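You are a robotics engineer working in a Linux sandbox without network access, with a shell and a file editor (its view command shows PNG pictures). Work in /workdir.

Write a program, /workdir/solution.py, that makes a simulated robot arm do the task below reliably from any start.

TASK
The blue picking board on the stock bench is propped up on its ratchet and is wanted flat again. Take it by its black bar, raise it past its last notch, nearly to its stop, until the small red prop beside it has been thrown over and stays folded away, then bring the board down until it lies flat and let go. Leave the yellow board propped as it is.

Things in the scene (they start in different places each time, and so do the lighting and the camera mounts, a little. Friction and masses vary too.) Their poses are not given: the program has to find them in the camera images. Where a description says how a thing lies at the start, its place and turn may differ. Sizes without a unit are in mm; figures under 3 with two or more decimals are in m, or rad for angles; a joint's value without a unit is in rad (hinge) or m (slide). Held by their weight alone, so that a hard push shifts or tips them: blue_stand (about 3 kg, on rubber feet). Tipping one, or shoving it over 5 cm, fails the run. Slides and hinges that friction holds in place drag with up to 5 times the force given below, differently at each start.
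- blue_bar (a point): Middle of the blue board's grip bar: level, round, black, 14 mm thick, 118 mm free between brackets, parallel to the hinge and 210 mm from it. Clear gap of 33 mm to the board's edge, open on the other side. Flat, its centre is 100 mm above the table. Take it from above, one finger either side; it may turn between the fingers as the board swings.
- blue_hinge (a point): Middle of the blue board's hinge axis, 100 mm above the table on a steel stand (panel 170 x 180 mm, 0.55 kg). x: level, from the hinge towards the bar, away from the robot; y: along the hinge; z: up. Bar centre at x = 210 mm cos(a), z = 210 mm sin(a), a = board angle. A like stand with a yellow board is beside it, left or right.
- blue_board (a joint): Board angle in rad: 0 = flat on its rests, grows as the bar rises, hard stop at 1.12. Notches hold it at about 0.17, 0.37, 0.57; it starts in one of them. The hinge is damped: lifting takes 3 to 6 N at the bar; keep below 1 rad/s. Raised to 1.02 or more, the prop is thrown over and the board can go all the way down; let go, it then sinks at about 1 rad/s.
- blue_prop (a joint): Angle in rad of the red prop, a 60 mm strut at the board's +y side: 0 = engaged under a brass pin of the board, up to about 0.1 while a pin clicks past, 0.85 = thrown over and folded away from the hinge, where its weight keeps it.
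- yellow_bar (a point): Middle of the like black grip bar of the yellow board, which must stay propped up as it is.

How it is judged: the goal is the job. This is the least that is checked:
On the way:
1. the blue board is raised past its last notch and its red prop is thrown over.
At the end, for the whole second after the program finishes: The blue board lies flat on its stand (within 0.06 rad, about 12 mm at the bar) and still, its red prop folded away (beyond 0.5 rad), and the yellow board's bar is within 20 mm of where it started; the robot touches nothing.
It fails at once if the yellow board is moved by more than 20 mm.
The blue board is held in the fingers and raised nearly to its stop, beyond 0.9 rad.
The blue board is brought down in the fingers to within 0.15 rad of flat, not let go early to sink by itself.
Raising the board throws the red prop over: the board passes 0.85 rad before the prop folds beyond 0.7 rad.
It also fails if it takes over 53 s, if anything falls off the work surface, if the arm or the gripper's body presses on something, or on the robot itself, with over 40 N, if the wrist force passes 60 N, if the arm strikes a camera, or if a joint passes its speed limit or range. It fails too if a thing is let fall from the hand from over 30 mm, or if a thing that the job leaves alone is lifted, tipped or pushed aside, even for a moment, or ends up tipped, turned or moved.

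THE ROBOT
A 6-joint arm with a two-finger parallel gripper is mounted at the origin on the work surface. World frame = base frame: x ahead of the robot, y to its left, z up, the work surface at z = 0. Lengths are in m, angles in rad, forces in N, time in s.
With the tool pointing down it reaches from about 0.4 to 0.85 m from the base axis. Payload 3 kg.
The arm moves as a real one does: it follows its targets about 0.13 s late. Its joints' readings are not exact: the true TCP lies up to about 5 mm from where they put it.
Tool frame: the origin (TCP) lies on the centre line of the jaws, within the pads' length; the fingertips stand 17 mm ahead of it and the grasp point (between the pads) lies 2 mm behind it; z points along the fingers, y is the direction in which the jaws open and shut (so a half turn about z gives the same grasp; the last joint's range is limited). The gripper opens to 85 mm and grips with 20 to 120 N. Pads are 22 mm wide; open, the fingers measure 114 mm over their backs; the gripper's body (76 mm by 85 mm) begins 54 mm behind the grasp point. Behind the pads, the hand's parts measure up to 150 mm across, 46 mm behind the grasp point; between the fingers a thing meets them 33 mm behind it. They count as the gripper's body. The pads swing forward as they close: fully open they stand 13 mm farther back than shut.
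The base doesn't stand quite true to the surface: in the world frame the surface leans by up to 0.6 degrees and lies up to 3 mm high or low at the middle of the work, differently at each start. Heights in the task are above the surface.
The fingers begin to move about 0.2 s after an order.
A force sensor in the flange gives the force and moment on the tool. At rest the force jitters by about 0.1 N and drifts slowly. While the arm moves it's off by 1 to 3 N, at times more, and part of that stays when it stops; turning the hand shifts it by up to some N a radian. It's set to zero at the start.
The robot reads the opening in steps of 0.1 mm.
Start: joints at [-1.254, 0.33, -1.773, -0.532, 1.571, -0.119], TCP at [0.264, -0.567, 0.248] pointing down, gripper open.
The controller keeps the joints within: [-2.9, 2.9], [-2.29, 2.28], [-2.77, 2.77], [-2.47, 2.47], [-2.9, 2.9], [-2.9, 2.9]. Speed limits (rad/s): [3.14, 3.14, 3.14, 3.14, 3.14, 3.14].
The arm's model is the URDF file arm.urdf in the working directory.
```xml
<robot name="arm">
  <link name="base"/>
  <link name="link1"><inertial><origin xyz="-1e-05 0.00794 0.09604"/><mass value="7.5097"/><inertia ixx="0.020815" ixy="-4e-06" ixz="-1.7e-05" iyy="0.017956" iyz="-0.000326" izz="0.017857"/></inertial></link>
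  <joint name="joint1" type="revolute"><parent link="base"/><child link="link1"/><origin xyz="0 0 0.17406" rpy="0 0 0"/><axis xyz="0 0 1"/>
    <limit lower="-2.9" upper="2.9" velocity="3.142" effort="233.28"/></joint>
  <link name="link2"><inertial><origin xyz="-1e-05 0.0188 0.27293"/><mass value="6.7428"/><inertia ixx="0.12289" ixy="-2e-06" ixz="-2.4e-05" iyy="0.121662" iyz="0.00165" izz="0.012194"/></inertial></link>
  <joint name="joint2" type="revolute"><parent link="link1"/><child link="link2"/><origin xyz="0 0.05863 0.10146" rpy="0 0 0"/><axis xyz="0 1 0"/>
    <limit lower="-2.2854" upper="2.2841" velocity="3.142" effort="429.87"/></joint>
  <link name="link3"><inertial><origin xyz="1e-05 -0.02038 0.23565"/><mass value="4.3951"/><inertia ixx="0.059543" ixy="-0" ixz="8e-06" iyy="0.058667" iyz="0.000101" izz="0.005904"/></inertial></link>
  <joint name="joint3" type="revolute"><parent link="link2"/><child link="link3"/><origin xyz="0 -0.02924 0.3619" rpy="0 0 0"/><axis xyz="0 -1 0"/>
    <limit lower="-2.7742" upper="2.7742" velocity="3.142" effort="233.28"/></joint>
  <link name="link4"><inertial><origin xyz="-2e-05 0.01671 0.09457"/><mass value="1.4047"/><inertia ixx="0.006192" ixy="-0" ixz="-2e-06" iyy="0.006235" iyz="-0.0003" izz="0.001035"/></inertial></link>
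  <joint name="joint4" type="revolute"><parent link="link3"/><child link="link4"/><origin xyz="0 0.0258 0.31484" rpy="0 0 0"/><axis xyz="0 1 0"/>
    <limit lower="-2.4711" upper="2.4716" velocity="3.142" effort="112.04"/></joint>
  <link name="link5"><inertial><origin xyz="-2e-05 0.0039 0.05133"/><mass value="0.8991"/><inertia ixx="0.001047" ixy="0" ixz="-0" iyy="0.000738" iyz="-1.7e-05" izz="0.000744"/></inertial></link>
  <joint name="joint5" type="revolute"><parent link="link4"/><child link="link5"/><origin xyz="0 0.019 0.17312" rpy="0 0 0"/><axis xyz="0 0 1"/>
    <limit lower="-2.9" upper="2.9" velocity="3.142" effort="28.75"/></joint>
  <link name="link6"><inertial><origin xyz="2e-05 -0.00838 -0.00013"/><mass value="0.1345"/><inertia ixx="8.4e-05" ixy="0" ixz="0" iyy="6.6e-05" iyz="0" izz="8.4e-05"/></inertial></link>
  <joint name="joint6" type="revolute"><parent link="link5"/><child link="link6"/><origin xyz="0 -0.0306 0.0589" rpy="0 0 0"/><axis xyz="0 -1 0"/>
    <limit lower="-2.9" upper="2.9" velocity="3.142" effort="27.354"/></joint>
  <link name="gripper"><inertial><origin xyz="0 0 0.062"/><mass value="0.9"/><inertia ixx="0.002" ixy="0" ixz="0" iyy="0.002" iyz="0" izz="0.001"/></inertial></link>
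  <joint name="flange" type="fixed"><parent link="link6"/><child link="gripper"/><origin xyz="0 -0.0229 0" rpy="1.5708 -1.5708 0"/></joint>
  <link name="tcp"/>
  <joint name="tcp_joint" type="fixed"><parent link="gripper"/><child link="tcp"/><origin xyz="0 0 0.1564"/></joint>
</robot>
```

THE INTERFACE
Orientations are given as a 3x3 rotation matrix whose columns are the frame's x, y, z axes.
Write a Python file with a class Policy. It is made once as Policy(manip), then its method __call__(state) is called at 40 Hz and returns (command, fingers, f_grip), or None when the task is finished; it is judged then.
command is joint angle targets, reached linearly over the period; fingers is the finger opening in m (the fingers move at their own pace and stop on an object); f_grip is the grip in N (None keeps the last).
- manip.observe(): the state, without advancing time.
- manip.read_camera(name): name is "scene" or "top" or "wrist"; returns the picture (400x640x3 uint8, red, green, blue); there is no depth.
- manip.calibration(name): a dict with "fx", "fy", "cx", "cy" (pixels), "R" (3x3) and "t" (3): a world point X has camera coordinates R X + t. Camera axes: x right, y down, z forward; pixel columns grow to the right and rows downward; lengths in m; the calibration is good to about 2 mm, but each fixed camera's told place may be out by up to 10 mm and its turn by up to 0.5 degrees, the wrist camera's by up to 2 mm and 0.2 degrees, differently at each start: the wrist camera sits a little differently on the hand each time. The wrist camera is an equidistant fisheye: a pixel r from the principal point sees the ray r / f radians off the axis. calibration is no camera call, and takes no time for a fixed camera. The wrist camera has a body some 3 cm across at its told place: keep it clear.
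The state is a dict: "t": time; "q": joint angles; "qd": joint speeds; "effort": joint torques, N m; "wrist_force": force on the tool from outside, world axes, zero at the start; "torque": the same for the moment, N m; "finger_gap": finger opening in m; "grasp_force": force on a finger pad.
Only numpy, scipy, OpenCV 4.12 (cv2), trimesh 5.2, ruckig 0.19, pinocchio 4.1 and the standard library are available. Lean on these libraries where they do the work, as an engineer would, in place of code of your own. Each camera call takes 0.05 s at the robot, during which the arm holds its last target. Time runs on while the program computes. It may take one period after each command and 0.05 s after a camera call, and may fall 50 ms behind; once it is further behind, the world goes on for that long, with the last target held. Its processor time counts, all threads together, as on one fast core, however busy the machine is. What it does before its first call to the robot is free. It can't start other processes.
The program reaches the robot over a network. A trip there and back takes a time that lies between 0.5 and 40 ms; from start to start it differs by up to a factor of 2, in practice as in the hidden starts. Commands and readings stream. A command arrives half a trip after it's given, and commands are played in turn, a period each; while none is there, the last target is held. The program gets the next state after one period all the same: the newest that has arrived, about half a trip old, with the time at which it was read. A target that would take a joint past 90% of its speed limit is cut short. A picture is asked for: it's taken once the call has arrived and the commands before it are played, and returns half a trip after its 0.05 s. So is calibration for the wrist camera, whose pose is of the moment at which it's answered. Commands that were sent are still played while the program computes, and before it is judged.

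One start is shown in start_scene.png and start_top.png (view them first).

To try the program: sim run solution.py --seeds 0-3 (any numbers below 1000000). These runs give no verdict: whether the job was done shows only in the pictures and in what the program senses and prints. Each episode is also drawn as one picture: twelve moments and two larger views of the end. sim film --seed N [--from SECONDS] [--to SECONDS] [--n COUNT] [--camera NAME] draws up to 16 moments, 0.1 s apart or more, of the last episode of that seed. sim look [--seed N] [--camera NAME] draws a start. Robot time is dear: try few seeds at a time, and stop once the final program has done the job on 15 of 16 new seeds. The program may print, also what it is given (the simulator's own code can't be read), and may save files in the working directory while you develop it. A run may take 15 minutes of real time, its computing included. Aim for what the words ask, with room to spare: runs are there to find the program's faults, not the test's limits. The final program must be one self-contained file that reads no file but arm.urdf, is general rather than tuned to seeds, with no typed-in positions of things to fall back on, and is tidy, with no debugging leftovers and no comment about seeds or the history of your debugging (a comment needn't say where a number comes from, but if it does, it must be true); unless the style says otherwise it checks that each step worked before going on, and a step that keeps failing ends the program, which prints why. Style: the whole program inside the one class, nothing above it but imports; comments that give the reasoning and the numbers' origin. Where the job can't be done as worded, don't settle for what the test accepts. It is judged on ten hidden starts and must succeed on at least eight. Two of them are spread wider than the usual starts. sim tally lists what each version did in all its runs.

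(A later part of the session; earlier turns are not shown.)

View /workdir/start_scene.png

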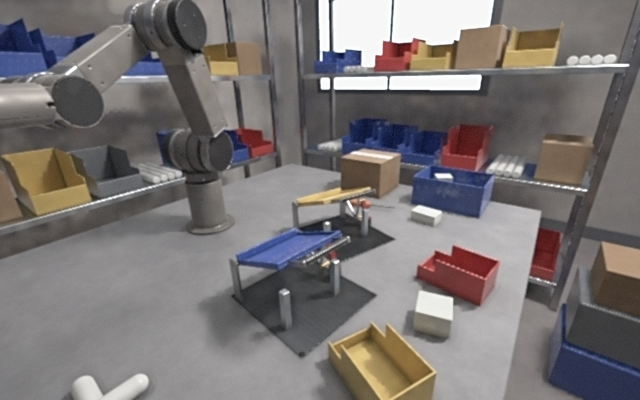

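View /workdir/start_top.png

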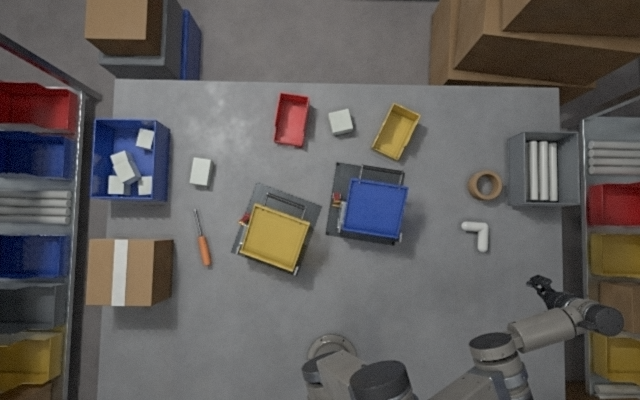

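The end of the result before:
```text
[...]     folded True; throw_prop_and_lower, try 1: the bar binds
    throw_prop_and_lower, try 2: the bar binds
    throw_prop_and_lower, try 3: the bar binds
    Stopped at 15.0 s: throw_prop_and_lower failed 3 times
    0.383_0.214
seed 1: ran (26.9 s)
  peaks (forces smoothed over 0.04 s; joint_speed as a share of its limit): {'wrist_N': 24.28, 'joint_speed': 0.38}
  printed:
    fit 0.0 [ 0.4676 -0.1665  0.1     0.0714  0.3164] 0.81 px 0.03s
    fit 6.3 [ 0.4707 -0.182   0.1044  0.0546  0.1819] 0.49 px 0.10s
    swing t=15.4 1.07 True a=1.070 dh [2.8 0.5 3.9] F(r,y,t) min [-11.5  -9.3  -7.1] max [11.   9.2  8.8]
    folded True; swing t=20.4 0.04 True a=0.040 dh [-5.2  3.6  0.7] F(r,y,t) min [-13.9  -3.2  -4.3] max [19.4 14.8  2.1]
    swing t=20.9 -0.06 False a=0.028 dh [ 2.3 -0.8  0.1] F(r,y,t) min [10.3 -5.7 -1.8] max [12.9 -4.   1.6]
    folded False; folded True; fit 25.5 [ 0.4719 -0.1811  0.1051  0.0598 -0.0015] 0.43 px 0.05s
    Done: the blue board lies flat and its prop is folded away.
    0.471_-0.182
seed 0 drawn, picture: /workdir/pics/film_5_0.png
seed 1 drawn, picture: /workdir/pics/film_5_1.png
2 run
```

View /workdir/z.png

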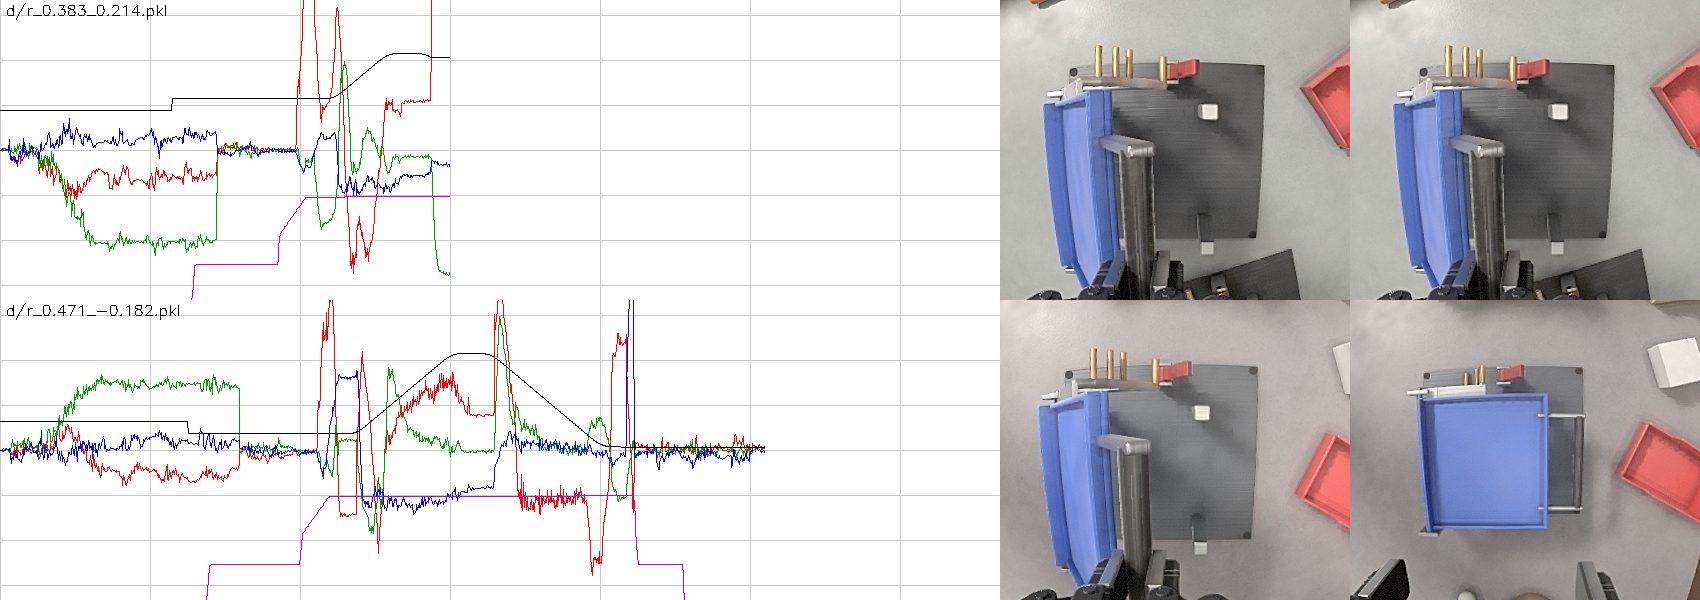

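```bash
cd /workdir; python -c "
import pickle,numpy as np
np.set_printoptions(precision=1,suppress=True,linewidth=170)
for f,rs in(('0.383_0.214',[(9.1,15)]),('0.471_-0.182',[(10,13.5),(15.5,17.8),(19.3,21.8)])):
  L,_=pickle.load(open(f'd/r_{f}.pkl','rb'));h=L[np.searchsorted(L[:,0],8),4:7]
  for a,b in rs:
    print()
    for l in L[(L[:,0]>a)&(L[:,0]<b)][::3]:print('%.2f'%l[0],l[1:4],(l[4:7]-h)*1e3,'a %.3f gap %.1f gf %.1f'%(l[8],l[9]*1e3,l[10]),l[11:]*1e3)
"
```

View /workdir/pics/film_5_1.png

```text

9.12 [-0.1 -0.1 -0.1] [-0. -0. -0.] a 0.570 gap 31.9 gf 0.0 [0. 0. 0.]
9.19 [-0.  -0.2  0.1] [-0. -0.  0.] a 0.570 gap 31.9 gf 0.0 [ 0. -0.  0.]
9.27 [ 0.2  0.  -0. ] [-0. -0.  0.] a 0.570 gap 30.6 gf 0.0 [0. 0. 0.]
9.34 [ 0.2  0.1 -0.1] [ 0. -0. -0.] a 0.570 gap 23.4 gf 0.0 [0. 0. 0.]
9.42 [ 0.   0.1 -0.3] [ 0. -0. -0.] a 0.570 gap 22.3 gf 0.0 [0. 0. 0.]
9.49 [-0.  -0.  -0.2] [ 0. -0. -0.] a 0.570 gap 21.4 gf 0.0 [-0.  0.  0.]
9.57 [ 0.1  0.1 -0. ] [ 0. -0. -0.] a 0.570 gap 20.6 gf 0.0 [-0.  0.  0.]
9.64 [ 0.2 -0.  -0.3] [ 0. -0. -0.] a 0.570 gap 19.7 gf 0.0 [-0.  0.  0.]
9.72 [ 0.  -0.  -0.1] [ 0. -0. -0.] a 0.570 gap 18.7 gf 0.0 [-0.  0.  0.]
9.79 [-0.1  0.1 -0.1] [ 0. -0. -0.] a 0.570 gap 17.8 gf 0.0 [-0.  0.  0.]
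9.87 [ 0.8 -0.  -0.5] [ 0. -0. -0.] a 0.570 gap 17.0 gf 0.5 [-0.  0.  0.]
9.94 [ 7.8  0.1 -1.2] [ 0.2 -0.   0.1] a 0.570 gap 16.1 gf 3.5 [-0.1  0.   0.1]
10.02 [ 9.6 -1.8 -1.6] [ 0.4 -0.2  0.1] a 0.570 gap 15.3 gf 4.5 [-0.   0.1  0.3]
10.09 [14.7 -2.1 -2.1] [ 0.7 -0.3  0.3] a 0.570 gap 14.4 gf 6.7 [-0.2  0.3  0.3]
10.17 [18.1 -1.7 -1.7] [ 1.2 -0.5  0.5] a 0.570 gap 13.6 gf 9.4 [-0.5  0.4  0.2]
10.24 [17.8 -1.3 -1.8] [ 1.6 -0.7  0.8] a 0.570 gap 13.1 gf 24.4 [-0.9  0.6 -0. ]
10.32 [17.6 -1.4 -1.9] [ 2.1 -0.8  1. ] a 0.570 gap 13.1 gf 24.4 [-1.4  0.7 -0.3]
10.39 [18.9 -1.  -1.6] [ 2.5 -1.   1.3] a 0.570 gap 13.1 gf 24.5 [-1.8  0.9 -0.6]
10.47 [20.  -0.3 -0.4] [ 3.  -1.1  1.6] a 0.570 gap 13.1 gf 24.7 [-2.4  1.  -1.4]
10.54 [11.6 -4.1  0.4] [ 3.3 -1.3  1.8] a 0.570 gap 13.1 gf 24.3 [-2.4  1.3 -1.7]
10.62 [ 7.  -6.7  1.3] [ 3.4 -1.5  1.9] a 0.570 gap 13.1 gf 24.3 [-2.4  1.5 -1.9]
10.69 [ 3.8 -8.3  1.8] [ 3.5 -1.8  2. ] a 0.570 gap 13.1 gf 24.3 [-2.3  1.8 -2.1]
10.77 [ 4.8 -8.2  1.7] [ 3.5 -2.   2.2] a 0.570 gap 13.1 gf 24.4 [-2.3  2.  -2.3]
10.84 [ 4.8 -8.1  1.2] [ 3.5 -2.3  2.2] a 0.570 gap 13.1 gf 24.4 [-2.3  2.3 -2.4]
10.92 [ 5.2 -8.   1.2] [ 3.6 -2.6  2.3] a 0.571 gap 13.1 gf 24.4 [-2.2  2.5 -2.7]
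10.99 [ 5.4 -7.7  1.3] [ 3.6 -2.8  2.4] a 0.575 gap 13.1 gf 24.4 [-1.9  2.7 -3.4]
11.07 [ 7.2 -7.4  1.6] [ 3.7 -3.1  2.5] a 0.581 gap 13.1 gf 24.5 [-1.3  2.7 -4.7]
11.14 [10.5 -6.9  1.9] [ 3.9 -3.4  2.7] a 0.591 gap 13.1 gf 24.8 [-0.5  2.7 -6.6]
11.22 [15.6 -5.   1. ] [ 4.2 -3.6  2.9] a 0.603 gap 13.1 gf 25.2 [ 0.6  2.5 -8.9]
11.29 [14.3  0.8 -3.6] [ 4.5 -3.8  3.2] a 0.618 gap 13.1 gf 24.8 [  1.4   2.2 -10.9]
11.37 [10.2  9.  -3.9] [ 4.9 -3.7  3.4] a 0.636 gap 13.1 gf 24.6 [  2.1   1.5 -12.5]
11.44 [ 4.   9.4 -4.8] [ 5.1 -3.5  3.5] a 0.656 gap 13.1 gf 24.3 [  2.9   0.6 -14. ]
11.52 [-2.7  9.3 -4.6] [ 5.1 -3.2  3.5] a 0.677 gap 12.9 gf 24.3 [  3.7  -0.7 -15.1]
11.59 [-6.5  6.9 -3.8] [ 5.1 -2.9  3.4] a 0.698 gap 12.9 gf 24.3 [  4.5  -1.6 -15.5]
11.67 [-12.    1.   -3.7] [ 4.9 -2.8  3.2] a 0.719 gap 12.9 gf 24.3 [  5.3  -1.8 -15.3]
11.74 [-11.5  -2.7  -4.4] [ 4.6 -2.8  2.9] a 0.740 gap 12.9 gf 24.4 [  6.3  -1.8 -14.7]
11.82 [-12.7  -1.6  -4.1] [ 4.3 -2.7  2.7] a 0.761 gap 12.9 gf 24.4 [  7.6  -1.7 -13.3]
11.89 [-9.6 -2.6 -5.1] [ 4.1 -2.8  2.5] a 0.782 gap 12.9 gf 24.5 [  8.2  -1.7 -12.6]
11.97 [-7.4 -1.8 -5. ] [ 3.9 -2.8  2.3] a 0.803 gap 12.9 gf 24.6 [  8.6  -1.8 -12.1]
12.04 [-9.5 -0.3 -4.4] [ 3.7 -2.8  2.1] a 0.824 gap 12.9 gf 24.5 [  8.6  -1.8 -11. ]
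12.12 [-10.    1.2  -3.9] [ 3.5 -2.7  1.9] a 0.845 gap 12.9 gf 24.4 [ 8.4 -1.9 -9.8]
12.19 [-10.8   1.9  -3.8] [ 3.3 -2.6  1.6] a 0.866 gap 12.9 gf 24.5 [ 8.3 -2.  -8.8]
12.27 [-12.4   1.9  -3. ] [ 3.1 -2.5  1.4] a 0.887 gap 12.9 gf 24.4 [ 8.4 -2.2 -7.8]
12.34 [-10.4   2.1  -3.3] [ 3.  -2.3  1.1] a 0.908 gap 12.9 gf 24.4 [ 8.6 -2.3 -7.1]
12.42 [-9.8  1.  -3.1] [ 2.8 -2.3  0.9] a 0.929 gap 12.9 gf 24.5 [ 8.8 -2.4 -6.4]
12.49 [-6.9  1.  -4.1] [ 2.7 -2.2  0.7] a 0.950 gap 12.9 gf 24.5 [ 9.  -2.5 -5.9]
12.57 [-4.1  0.5 -3.9] [ 2.6 -2.1  0.6] a 0.971 gap 12.9 gf 24.7 [ 9.2 -2.6 -5.4]
12.64 [-2.4 -0.8 -3.9] [ 2.5 -2.1  0.5] a 0.992 gap 12.9 gf 24.8 [ 9.4 -2.6 -5. ]
12.72 [-0.2  0.1 -4.2] [ 2.5 -2.2  0.5] a 1.011 gap 12.9 gf 24.9 [ 9.3 -2.7 -4.5]
12.79 [ 2.6 -0.1 -4.8] [ 2.5 -2.2  0.5] a 1.028 gap 12.9 gf 25.0 [ 8.7 -2.5 -3.9]
12.87 [ 4.5 -2.  -4.2] [ 2.6 -2.2  0.6] a 1.042 gap 12.9 gf 25.1 [ 7.8 -2.2 -3.1]
12.94 [ 5.4 -2.5 -4. ] [ 2.7 -2.3  0.8] a 1.053 gap 12.9 gf 25.2 [ 6.7 -1.9 -2.3]
13.02 [ 5.1 -2.2 -4.7] [ 2.7 -2.4  0.9] a 1.061 gap 12.9 gf 25.0 [ 5.5 -1.5 -1.5]
13.09 [ 4.4 -0.9 -4. ] [ 2.8 -2.4  1. ] a 1.067 gap 12.9 gf 24.9 [ 4.3 -1.1 -0.8]
13.17 [ 4.3 -0.8 -3.2] [ 2.8 -2.5  1.1] a 1.069 gap 12.9 gf 24.9 [ 3.  -0.8 -0.1]
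13.24 [ 4.5 -0.7 -3.7] [ 2.9 -2.5  1.3] a 1.070 gap 12.9 gf 25.0 [ 1.8 -0.5  0.5]
13.32 [ 4.2 -1.5 -3.4] [ 2.9 -2.5  1.3] a 1.070 gap 12.9 gf 24.9 [ 1.1 -0.3  0.9]
13.39 [ 5.1 -0.9 -3.2] [ 2.9 -2.5  1.3] a 1.070 gap 12.9 gf 25.0 [ 0.8 -0.2  1.1]
13.47 [ 5.1 -0.7 -2.9] [ 2.9 -2.5  1.3] a 1.070 gap 12.9 gf 25.0 [ 0.7 -0.2  1.1]
13.54 [ 5.3 -0.8 -2.7] [ 2.9 -2.5  1.3] a 1.070 gap 12.9 gf 25.0 [ 0.6 -0.2  1.2]
13.62 [ 5.5 -0.7 -2.9] [ 2.9 -2.5  1.3] a 1.070 gap 12.9 gf 25.0 [ 0.6 -0.2  1.2]
13.69 [ 5.6 -0.5 -2.9] [ 2.9 -2.5  1.3] a 1.070 gap 12.9 gf 25.0 [ 0.6 -0.2  1.2]
13.77 [ 5.5 -0.7 -2.8] [ 2.9 -2.5  1.3] a 1.070 gap 12.9 gf 25.0 [ 0.6 -0.2  1.2]
13.97 [ 5.4 -0.8 -2.8] [ 3.  -2.6  1.4] a 1.070 gap 12.9 gf 25.0 [ 0.5 -0.1  1.1]
14.04 [ 5.4 -0.6 -2.8] [ 3.  -2.6  1.6] a 1.068 gap 12.9 gf 25.0 [0.1 0.  1.1]
14.12 [ 5.6 -0.9 -3. ] [ 3.1 -2.7  1.7] a 1.063 gap 12.9 gf 25.0 [-0.8  0.3  1.5]
14.19 [ 5.5 -0.8 -2.8] [ 3.2 -2.7  1.9] a 1.056 gap 12.9 gf 25.0 [-2.2  0.7  2.1]
14.27 [ 5.5 -0.9 -2.5] [ 3.2 -2.8  2. ] a 1.045 gap 12.9 gf 25.0 [-4.1  1.3  3. ]
14.34 [ 5.5 -0.8 -2.6] [ 3.3 -2.8  2.1] a 1.032 gap 12.9 gf 25.0 [-6.5  1.9  4.3]
14.42 [29.8 -3.4 -1.2] [ 3.4 -2.8  2.2] a 1.027 gap 12.9 gf 27.1 [-7.   2.2  4.1]
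14.49 [28.1 -9.5 -1.5] [ 3.4 -2.8  2.2] a 1.027 gap 12.9 gf 26.9 [-5.5  2.   3.3]
14.57 [ 28.7 -12.5  -1.3] [ 3.4 -2.8  2.2] a 1.027 gap 12.9 gf 27.0 [-4.5  1.9  2.6]
14.64 [ 28.3 -13.6  -1.7] [ 3.4 -2.8  2.2] a 1.027 gap 12.9 gf 27.0 [-4.1  1.9  2.4]
14.72 [ 28.5 -13.6  -1.6] [ 3.4 -2.8  2.2] a 1.027 gap 12.9 gf 27.0 [-3.9  1.8  2.3]
14.79 [ 28.3 -13.7  -1.6] [ 3.4 -2.8  2.2] a 1.027 gap 12.9 gf 27.0 [-3.9  1.8  2.3]
14.87 [ 28.2 -13.6  -1.5] [ 3.4 -2.8  2.2] a 1.027 gap 12.9 gf 27.0 [-3.9  1.8  2.3]
14.94 [ 28.4 -13.9  -1.6] [ 3.4 -2.8  2.2] a 1.027 gap 12.9 gf 27.0 [-3.9  1.8  2.3]

10.02 [-0.5  0.  -0.5] [-0. -0. -0.] a 0.182 gap 29.6 gf 0.0 [0. 0. 0.]
10.09 [-0.2 -0.1 -0.3] [-0. -0. -0.] a 0.182 gap 23.2 gf 0.0 [0. 0. 0.]
10.17 [-0.2 -0.2  0.1] [-0. -0. -0.] a 0.182 gap 22.3 gf 0.0 [0. 0. 0.]
10.24 [-0.1 -0.2 -0.2] [-0.  -0.  -0.1] a 0.182 gap 21.4 gf 0.0 [-0.  0.  0.]
10.32 [-0.1 -0.3 -0.2] [-0.  -0.  -0.1] a 0.182 gap 20.5 gf 0.0 [-0.   0.1  0. ]
10.39 [-0.2 -0.3 -0.4] [-0.  -0.  -0.1] a 0.182 gap 19.5 gf 0.0 [-0.   0.1  0. ]
10.47 [-0.2 -0.3 -0.3] [-0.  -0.  -0.1] a 0.182 gap 18.7 gf 0.0 [-0.   0.1  0. ]
10.54 [-0.2 -0.3 -0.2] [-0.  -0.1 -0.1] a 0.182 gap 17.8 gf 0.0 [-0.   0.1  0. ]
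10.62 [ 5.4 -0.1 -1.3] [ 0.  -0.1 -0.1] a 0.182 gap 17.0 gf 2.7 [-0.   0.1  0.1]
10.69 [ 8.2 -1.9 -2. ] [ 0.2 -0.1 -0.1] a 0.182 gap 16.1 gf 4.3 [0.1 0.2 0.4]
10.77 [14.2 -3.2 -2.8] [ 0.6 -0.1 -0.1] a 0.182 gap 15.3 gf 7.2 [-0.1  0.3  0.7]
10.84 [13.3 -1.6 -2.1] [ 1.  -0.2 -0.1] a 0.182 gap 14.4 gf 6.7 [-0.4  0.3  0.7]
10.92 [12.3 -1.2  0.1] [ 1.4 -0.2 -0.1] a 0.182 gap 13.6 gf 9.7 [-0.9  0.4  0.2]
10.99 [16.2 -2.3  2.4] [ 1.9 -0.2  0.1] a 0.182 gap 12.9 gf 24.4 [-1.4  0.4 -0.4]
11.07 [19.7 -2.9  3.9] [ 2.4 -0.3  0.3] a 0.182 gap 12.9 gf 24.7 [-2.   0.5 -0.9]
11.14 [10.3  0.1  5.2] [ 2.8 -0.3  0.5] a 0.182 gap 12.9 gf 24.5 [-2.3  0.5 -1.4]
11.22 [2.4 3.2 7.4] [ 2.9 -0.2  0.7] a 0.182 gap 12.9 gf 24.5 [-2.2  0.3 -1.8]
11.29 [-5.   0.6  8.2] [ 2.7 -0.2  0.9] a 0.182 gap 12.9 gf 24.6 [-1.9  0.4 -2.2]
11.37 [-7.2  1.2  8. ] [ 2.5 -0.2  1.1] a 0.182 gap 12.9 gf 24.6 [-1.7  0.4 -2.5]
11.44 [-7.2  1.   8.1] [ 2.2 -0.2  1.3] a 0.182 gap 12.9 gf 24.6 [-1.4  0.4 -2.7]
11.52 [-7.2  1.1  8.2] [ 2.  -0.2  1.5] a 0.182 gap 12.9 gf 24.6 [-1.1  0.4 -2.8]
11.59 [-7.3  0.9  8.1] [ 1.8 -0.2  1.6] a 0.182 gap 12.9 gf 24.6 [-0.9  0.3 -2.9]
11.67 [-7.2  1.   7.9] [ 1.5 -0.1  1.5] a 0.183 gap 12.9 gf 24.6 [-0.6  0.3 -3.1]
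11.74 [-7.1  1.1  8.1] [ 1.3 -0.1  1.5] a 0.187 gap 12.9 gf 24.6 [-0.3  0.3 -3.9]
11.82 [-7.2  1.   8. ] [ 1.1 -0.1  1.5] a 0.193 gap 12.9 gf 24.6 [ 0.2  0.3 -5.2]
11.89 [-2.5 -0.1  8.8] [ 0.9 -0.1  1.4] a 0.203 gap 12.9 gf 24.7 [ 0.7  0.3 -7.1]
11.97 [ 4.5 -2.7  4.7] [ 1.  -0.1  1.4] a 0.215 gap 12.9 gf 24.6 [ 1.   0.5 -9.5]
12.04 [ 9.7 -4.8 -2.8] [ 1.3 -0.3  1.5] a 0.230 gap 12.9 gf 24.3 [  1.1   0.6 -11.2]
12.12 [ 9.2 -6.4 -5.6] [ 1.6 -0.4  1.6] a 0.248 gap 12.9 gf 24.3 [  1.3   1.  -12.9]
12.19 [ 7.1 -6.9 -5.7] [ 1.8 -0.6  1.6] a 0.268 gap 12.9 gf 24.3 [  1.5   1.4 -14.6]
12.27 [ 5.2 -7.6 -6.3] [ 2.  -0.8  1.7] a 0.289 gap 12.9 gf 24.3 [  1.8   2.  -15.8]
12.34 [ 2.8 -9.  -6.4] [ 2.1 -1.1  1.7] a 0.310 gap 12.9 gf 24.4 [  2.1   2.5 -16.4]
12.42 [-1.2 -8.7 -5.3] [ 2.1 -1.3  1.7] a 0.331 gap 12.9 gf 24.4 [  2.6   3.2 -16.7]
12.49 [-5.  -7.2 -5. ] [ 2.1 -1.6  1.7] a 0.352 gap 12.9 gf 24.4 [  3.3   3.8 -16.7]
12.57 [-8.6 -5.6 -4.6] [ 1.9 -1.8  1.6] a 0.373 gap 12.9 gf 24.4 [  4.2   4.4 -16.4]
12.64 [-8.9 -4.4 -4.8] [ 1.6 -1.9  1.5] a 0.394 gap 12.9 gf 24.5 [  5.2   5.  -15.9]
12.72 [-6.9 -6.1 -4.7] [ 1.4 -2.1  1.4] a 0.415 gap 12.9 gf 24.5 [  6.    5.7 -15.4]
12.79 [-4.1 -3.4 -5.6] [ 1.3 -2.2  1.3] a 0.436 gap 12.9 gf 24.5 [  6.4   5.7 -15. ]
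12.87 [ 0.1  1.8 -6.5] [ 1.3 -2.2  1.3] a 0.457 gap 12.9 gf 24.6 [  6.5   5.6 -14. ]
12.94 [ 1.1  9.2 -5. ] [ 1.3 -2.   1.4] a 0.478 gap 12.9 gf 24.6 [  6.4   5.1 -12.6]
13.02 [ 0.7  8.1 -5.4] [ 1.3 -1.8  1.4] a 0.499 gap 12.9 gf 24.5 [  6.5   4.8 -11.8]
13.09 [ 1.7  8.9 -6.3] [ 1.3 -1.5  1.4] a 0.520 gap 12.9 gf 24.4 [  6.8   4.6 -11.5]
13.17 [ 2.7  7.1 -5.4] [ 1.4 -1.3  1.4] a 0.541 gap 12.9 gf 24.4 [  7.    4.4 -11.1]
13.24 [ 3.6  5.9 -6.7] [ 1.5 -1.1  1.5] a 0.562 gap 12.9 gf 24.4 [  7.3   4.3 -10.9]
13.32 [ 3.8  5.6 -6.2] [ 1.5 -0.9  1.5] a 0.583 gap 12.9 gf 24.4 [  7.5   4.1 -10.6]
13.39 [ 3.7  4.3 -5.9] [ 1.6 -0.8  1.6] a 0.604 gap 12.9 gf 24.4 [  7.7   4.  -10.3]
13.47 [ 4.6  3.5 -5.7] [ 1.7 -0.7  1.7] a 0.625 gap 12.9 gf 24.4 [  7.9   4.  -10.1]

15.52 [ 4.3 -0.2 -4.8] [4.7 0.4 5.5] a 1.070 gap 12.8 gf 24.3 [ 2.9  2.6 -0.1]
15.59 [ 4.  -0.3 -4.7] [4.7 0.4 5.5] a 1.070 gap 12.8 gf 24.3 [ 2.7  2.6 -0.1]
15.67 [ 3.9 -0.3 -4.2] [4.7 0.4 5.5] a 1.070 gap 12.8 gf 24.3 [2.7 2.6 0. ]
15.74 [ 3.9 -0.1 -4.2] [4.7 0.4 5.5] a 1.070 gap 12.8 gf 24.3 [2.7 2.6 0. ]
15.82 [ 3.8 -0.2 -4.4] [4.7 0.4 5.5] a 1.070 gap 12.8 gf 24.3 [2.7 2.6 0. ]
15.89 [ 3.6 -0.1 -4.3] [4.7 0.4 5.5] a 1.070 gap 12.8 gf 24.3 [2.7 2.6 0. ]
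16.07 [ 3.7 -0.1 -4.2] [4.8 0.4 5.6] a 1.070 gap 12.8 gf 24.3 [ 2.7  2.6 -0. ]
16.14 [ 3.7 -0.1 -4.2] [4.8 0.4 5.7] a 1.069 gap 12.8 gf 24.3 [ 2.4  2.6 -0. ]
16.22 [ 3.9 -0.4 -4.2] [4.9 0.4 5.8] a 1.065 gap 12.8 gf 24.3 [1.6 2.6 0.3]
16.29 [ 3.9 -0.1 -4.1] [4.9 0.4 5.9] a 1.058 gap 12.8 gf 24.3 [0.4 2.5 0.9]
16.37 [ 3.9 -0.3 -4. ] [5.  0.3 6. ] a 1.049 gap 12.8 gf 24.3 [-1.4  2.4  1.7]
16.44 [ 3.9 -0.2 -4.1] [5.  0.3 6.1] a 1.037 gap 12.8 gf 24.3 [-3.7  2.3  2.9]
16.52 [13.4  3.4 -1.7] [5.2 0.4 6.4] a 1.022 gap 12.8 gf 25.2 [-6.1  2.   3.8]
16.59 [16.4 10.5 -1.1] [5.4 0.7 6.7] a 1.004 gap 12.8 gf 25.4 [-8.   1.3  4.4]
16.67 [18.1 14.4  0.2] [5.7 1.1 7.2] a 0.984 gap 12.8 gf 25.6 [-9.6  0.6  4.8]
16.74 [18.5 13.4  0.5] [6.  1.5 7.7] a 0.963 gap 12.8 gf 25.6 [-10.8   0.2   5. ]
16.82 [14.1 11.   0.9] [6.3 1.9 8. ] a 0.942 gap 12.8 gf 25.3 [-11.4  -0.1   5.1]
16.89 [12.1  8.2  0.8] [6.5 2.2 8.4] a 0.921 gap 12.8 gf 25.1 [-11.7  -0.2   5.1]
16.97 [8.9 5.  2. ] [6.6 2.4 8.6] a 0.900 gap 12.8 gf 24.9 [-11.9  -0.3   5. ]
17.04 [7.3 3.6 1.6] [6.8 2.5 8.8] a 0.879 gap 12.8 gf 24.8 [-12.   -0.4   4.9]
17.12 [4.7 2.9 1.4] [6.9 2.6 8.9] a 0.858 gap 12.8 gf 24.7 [-12.   -0.4   4.8]
17.19 [1.8 5.3 0.6] [6.9 2.8 9. ] a 0.837 gap 12.8 gf 24.6 [-11.8  -0.5   4.8]
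17.27 [-5.2  4.2  1.3] [6.8 2.9 8.9] a 0.816 gap 12.8 gf 24.3 [-11.   -0.6   4.8]
17.34 [-5.9  2.9 -0.1] [6.7 3.  8.8] a 0.795 gap 12.8 gf 24.3 [-10.5  -0.6   4.9]
17.42 [-6.7  2.3  0.8] [6.6 3.  8.7] a 0.774 gap 12.8 gf 24.3 [-10.1  -0.6   5.1]
17.49 [-6.3  2.7  0.6] [6.5 3.1 8.6] a 0.753 gap 12.8 gf 24.3 [-9.8 -0.7  5.3]
17.57 [-5.3  2.4  0.9] [6.4 3.2 8.4] a 0.732 gap 12.8 gf 24.4 [-9.6 -0.7  5.5]
17.64 [-6.5  2.1  0.7] [6.2 3.3 8.3] a 0.711 gap 12.8 gf 24.4 [-9.3 -0.7  5.8]
17.72 [-5.5  2.1  0.6] [6.1 3.3 8.2] a 0.690 gap 12.8 gf 24.6 [-9.  -0.8  6. ]
17.79 [-5.8  1.7  0.8] [5.9 3.4 8.1] a 0.669 gap 12.8 gf 24.4 [-8.7 -0.8  6.3]

19.32 [-5.1  0.4 -0.1] [2.9 3.4 6.6] a 0.242 gap 12.7 gf 24.4 [-3.5 -0.6  9.4]
19.39 [-4.6 -0.5 -0.5] [2.8 3.4 6.5] a 0.221 gap 12.7 gf 24.4 [-3.3 -0.6  9.5]
19.47 [-5.  -0.4 -0.1] [2.6 3.4 6.5] a 0.200 gap 12.7 gf 24.4 [-3.1 -0.6  9.5]
19.54 [-5.6 -0.1 -0.5] [2.5 3.4 6.5] a 0.179 gap 12.7 gf 24.4 [-2.9 -0.5  9.6]
19.62 [-7.6  1.7  0.1] [2.2 3.4 6.4] a 0.158 gap 12.7 gf 24.4 [-2.5 -0.6  9.7]
19.69 [-11.8   2.4   0.5] [1.9 3.5 6.4] a 0.137 gap 12.7 gf 24.4 [-2.1 -0.7  9.8]
19.77 [-12.1   2.5  -0.5] [1.5 3.6 6.3] a 0.116 gap 12.7 gf 24.5 [-1.5 -0.8 10. ]
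19.84 [-11.9   2.3  -0.3] [1.2 3.6 6.3] a 0.097 gap 12.7 gf 24.5 [-0.6 -1.  10.3]
19.92 [-12.1   3.1  -0. ] [0.8 3.7 6.3] a 0.081 gap 12.7 gf 24.5 [ 0.5 -1.3 10.4]
19.99 [-12.7   3.2  -0.5] [0.4 3.8 6.2] a 0.067 gap 12.7 gf 24.5 [ 1.6 -1.6 10.1]
20.07 [-11.    2.7  -0.1] [0.1 3.9 6.2] a 0.056 gap 12.7 gf 24.4 [ 2.6 -1.8  9.7]
20.14 [-7.3  2.8 -0.5] [-0.2  3.9  6.2] a 0.048 gap 12.7 gf 24.4 [ 2.9 -1.9  8.6]
20.22 [-6.3  1.9 -0.1] [-0.4  4.   6.2] a 0.043 gap 12.7 gf 24.4 [ 3.  -1.9  7.4]
20.29 [-4.1  1.1 -0.9] [-0.6  4.   6.2] a 0.040 gap 12.7 gf 24.4 [ 3.2 -1.9  6.3]
20.37 [ 3.6 -2.1 -0.9] [-0.5  4.   6.2] a 0.040 gap 12.7 gf 24.5 [ 3.  -1.9  5.1]
20.44 [10.7 -4.2 -1.6] [-0.2  3.9  6.2] a 0.040 gap 12.7 gf 24.7 [ 2.6 -1.7  4.4]
20.52 [10.4 -4.4 -1.3] [0.1 3.8 6.2] a 0.039 gap 12.7 gf 24.7 [ 2.3 -1.6  4.3]
20.59 [12.9 -5.6 -0.9] [0.4 3.6 6.2] a 0.037 gap 12.7 gf 24.8 [ 1.9 -1.5  4.3]
20.67 [12.5 -5.6 -0.7] [0.8 3.5 6.2] a 0.034 gap 12.7 gf 24.8 [ 1.4 -1.2  4.1]
20.74 [11.6 -5.3 -0.6] [1.2 3.3 6.3] a 0.032 gap 12.7 gf 24.8 [ 0.8 -1.   3.6]
20.82 [11.9 -5.4 -0.8] [1.5 3.2 6.3] a 0.030 gap 12.7 gf 24.8 [ 0.2 -0.8  2.9]
20.89 [10.3 -4.5  6.9] [1.8 3.1 6.3] a 0.028 gap 12.7 gf 25.6 [-0.2 -0.6  2.4]
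20.97 [ 2.8 -1.7 18.4] [1.8 3.1 6.3] a 0.028 gap 12.7 gf 26.5 [-0.  -0.7  2.1]
21.04 [-0.7 -0.8 23.5] [1.8 3.1 6.3] a 0.028 gap 12.7 gf 27.0 [ 0.  -0.7  2. ]
21.12 [-6.9  1.  24.1] [1.8 3.1 6.3] a 0.028 gap 12.7 gf 27.1 [ 0.1 -0.7  2. ]
21.19 [ 0.8 -0.4 -0.8] [1.8 3.1 6.3] a 0.028 gap 22.3 gf 0.0 [-0.2 -0.6  0.7]
21.27 [ 0.7 -0.4 -0.6] [1.8 3.1 6.3] a 0.028 gap 31.5 gf 0.0 [-0.3 -0.5  0.2]
21.34 [ 0.3 -0.1 -0.5] [1.8 3.1 6.3] a 0.028 gap 31.9 gf 0.0 [-0.4 -0.5 -0.1]
21.42 [ 0.5 -0.2 -0.1] [1.8 3.1 6.3] a 0.028 gap 31.9 gf 0.0 [-0.4 -0.5 -0.1]
21.49 [ 0.3 -0.2 -0.3] [1.8 3.1 6.3] a 0.028 gap 31.9 gf 0.0 [-0.4 -0.5 -0.2]
21.57 [-0.4 -0.2 -0.8] [1.8 3.1 6.3] a 0.028 gap 31.9 gf 0.0 [-0.4 -0.5 -0.2]
21.64 [ 0.3 -0.1 -0. ] [1.8 3.1 6.3] a 0.028 gap 31.9 gf 0.0 [ 0.3 -0.3  0. ]
21.72 [-0.2 -0.3 -0.3] [1.8 3.1 6.3] a 0.028 gap 31.9 gf 0.0 [ 0.5 -0.  -2.1]
21.79 [ 0.6  0.1 -0.4] [1.8 3.1 6.3] a 0.028 gap 31.9 gf 0.0 [ 0.2  0.2 -8.2]
```

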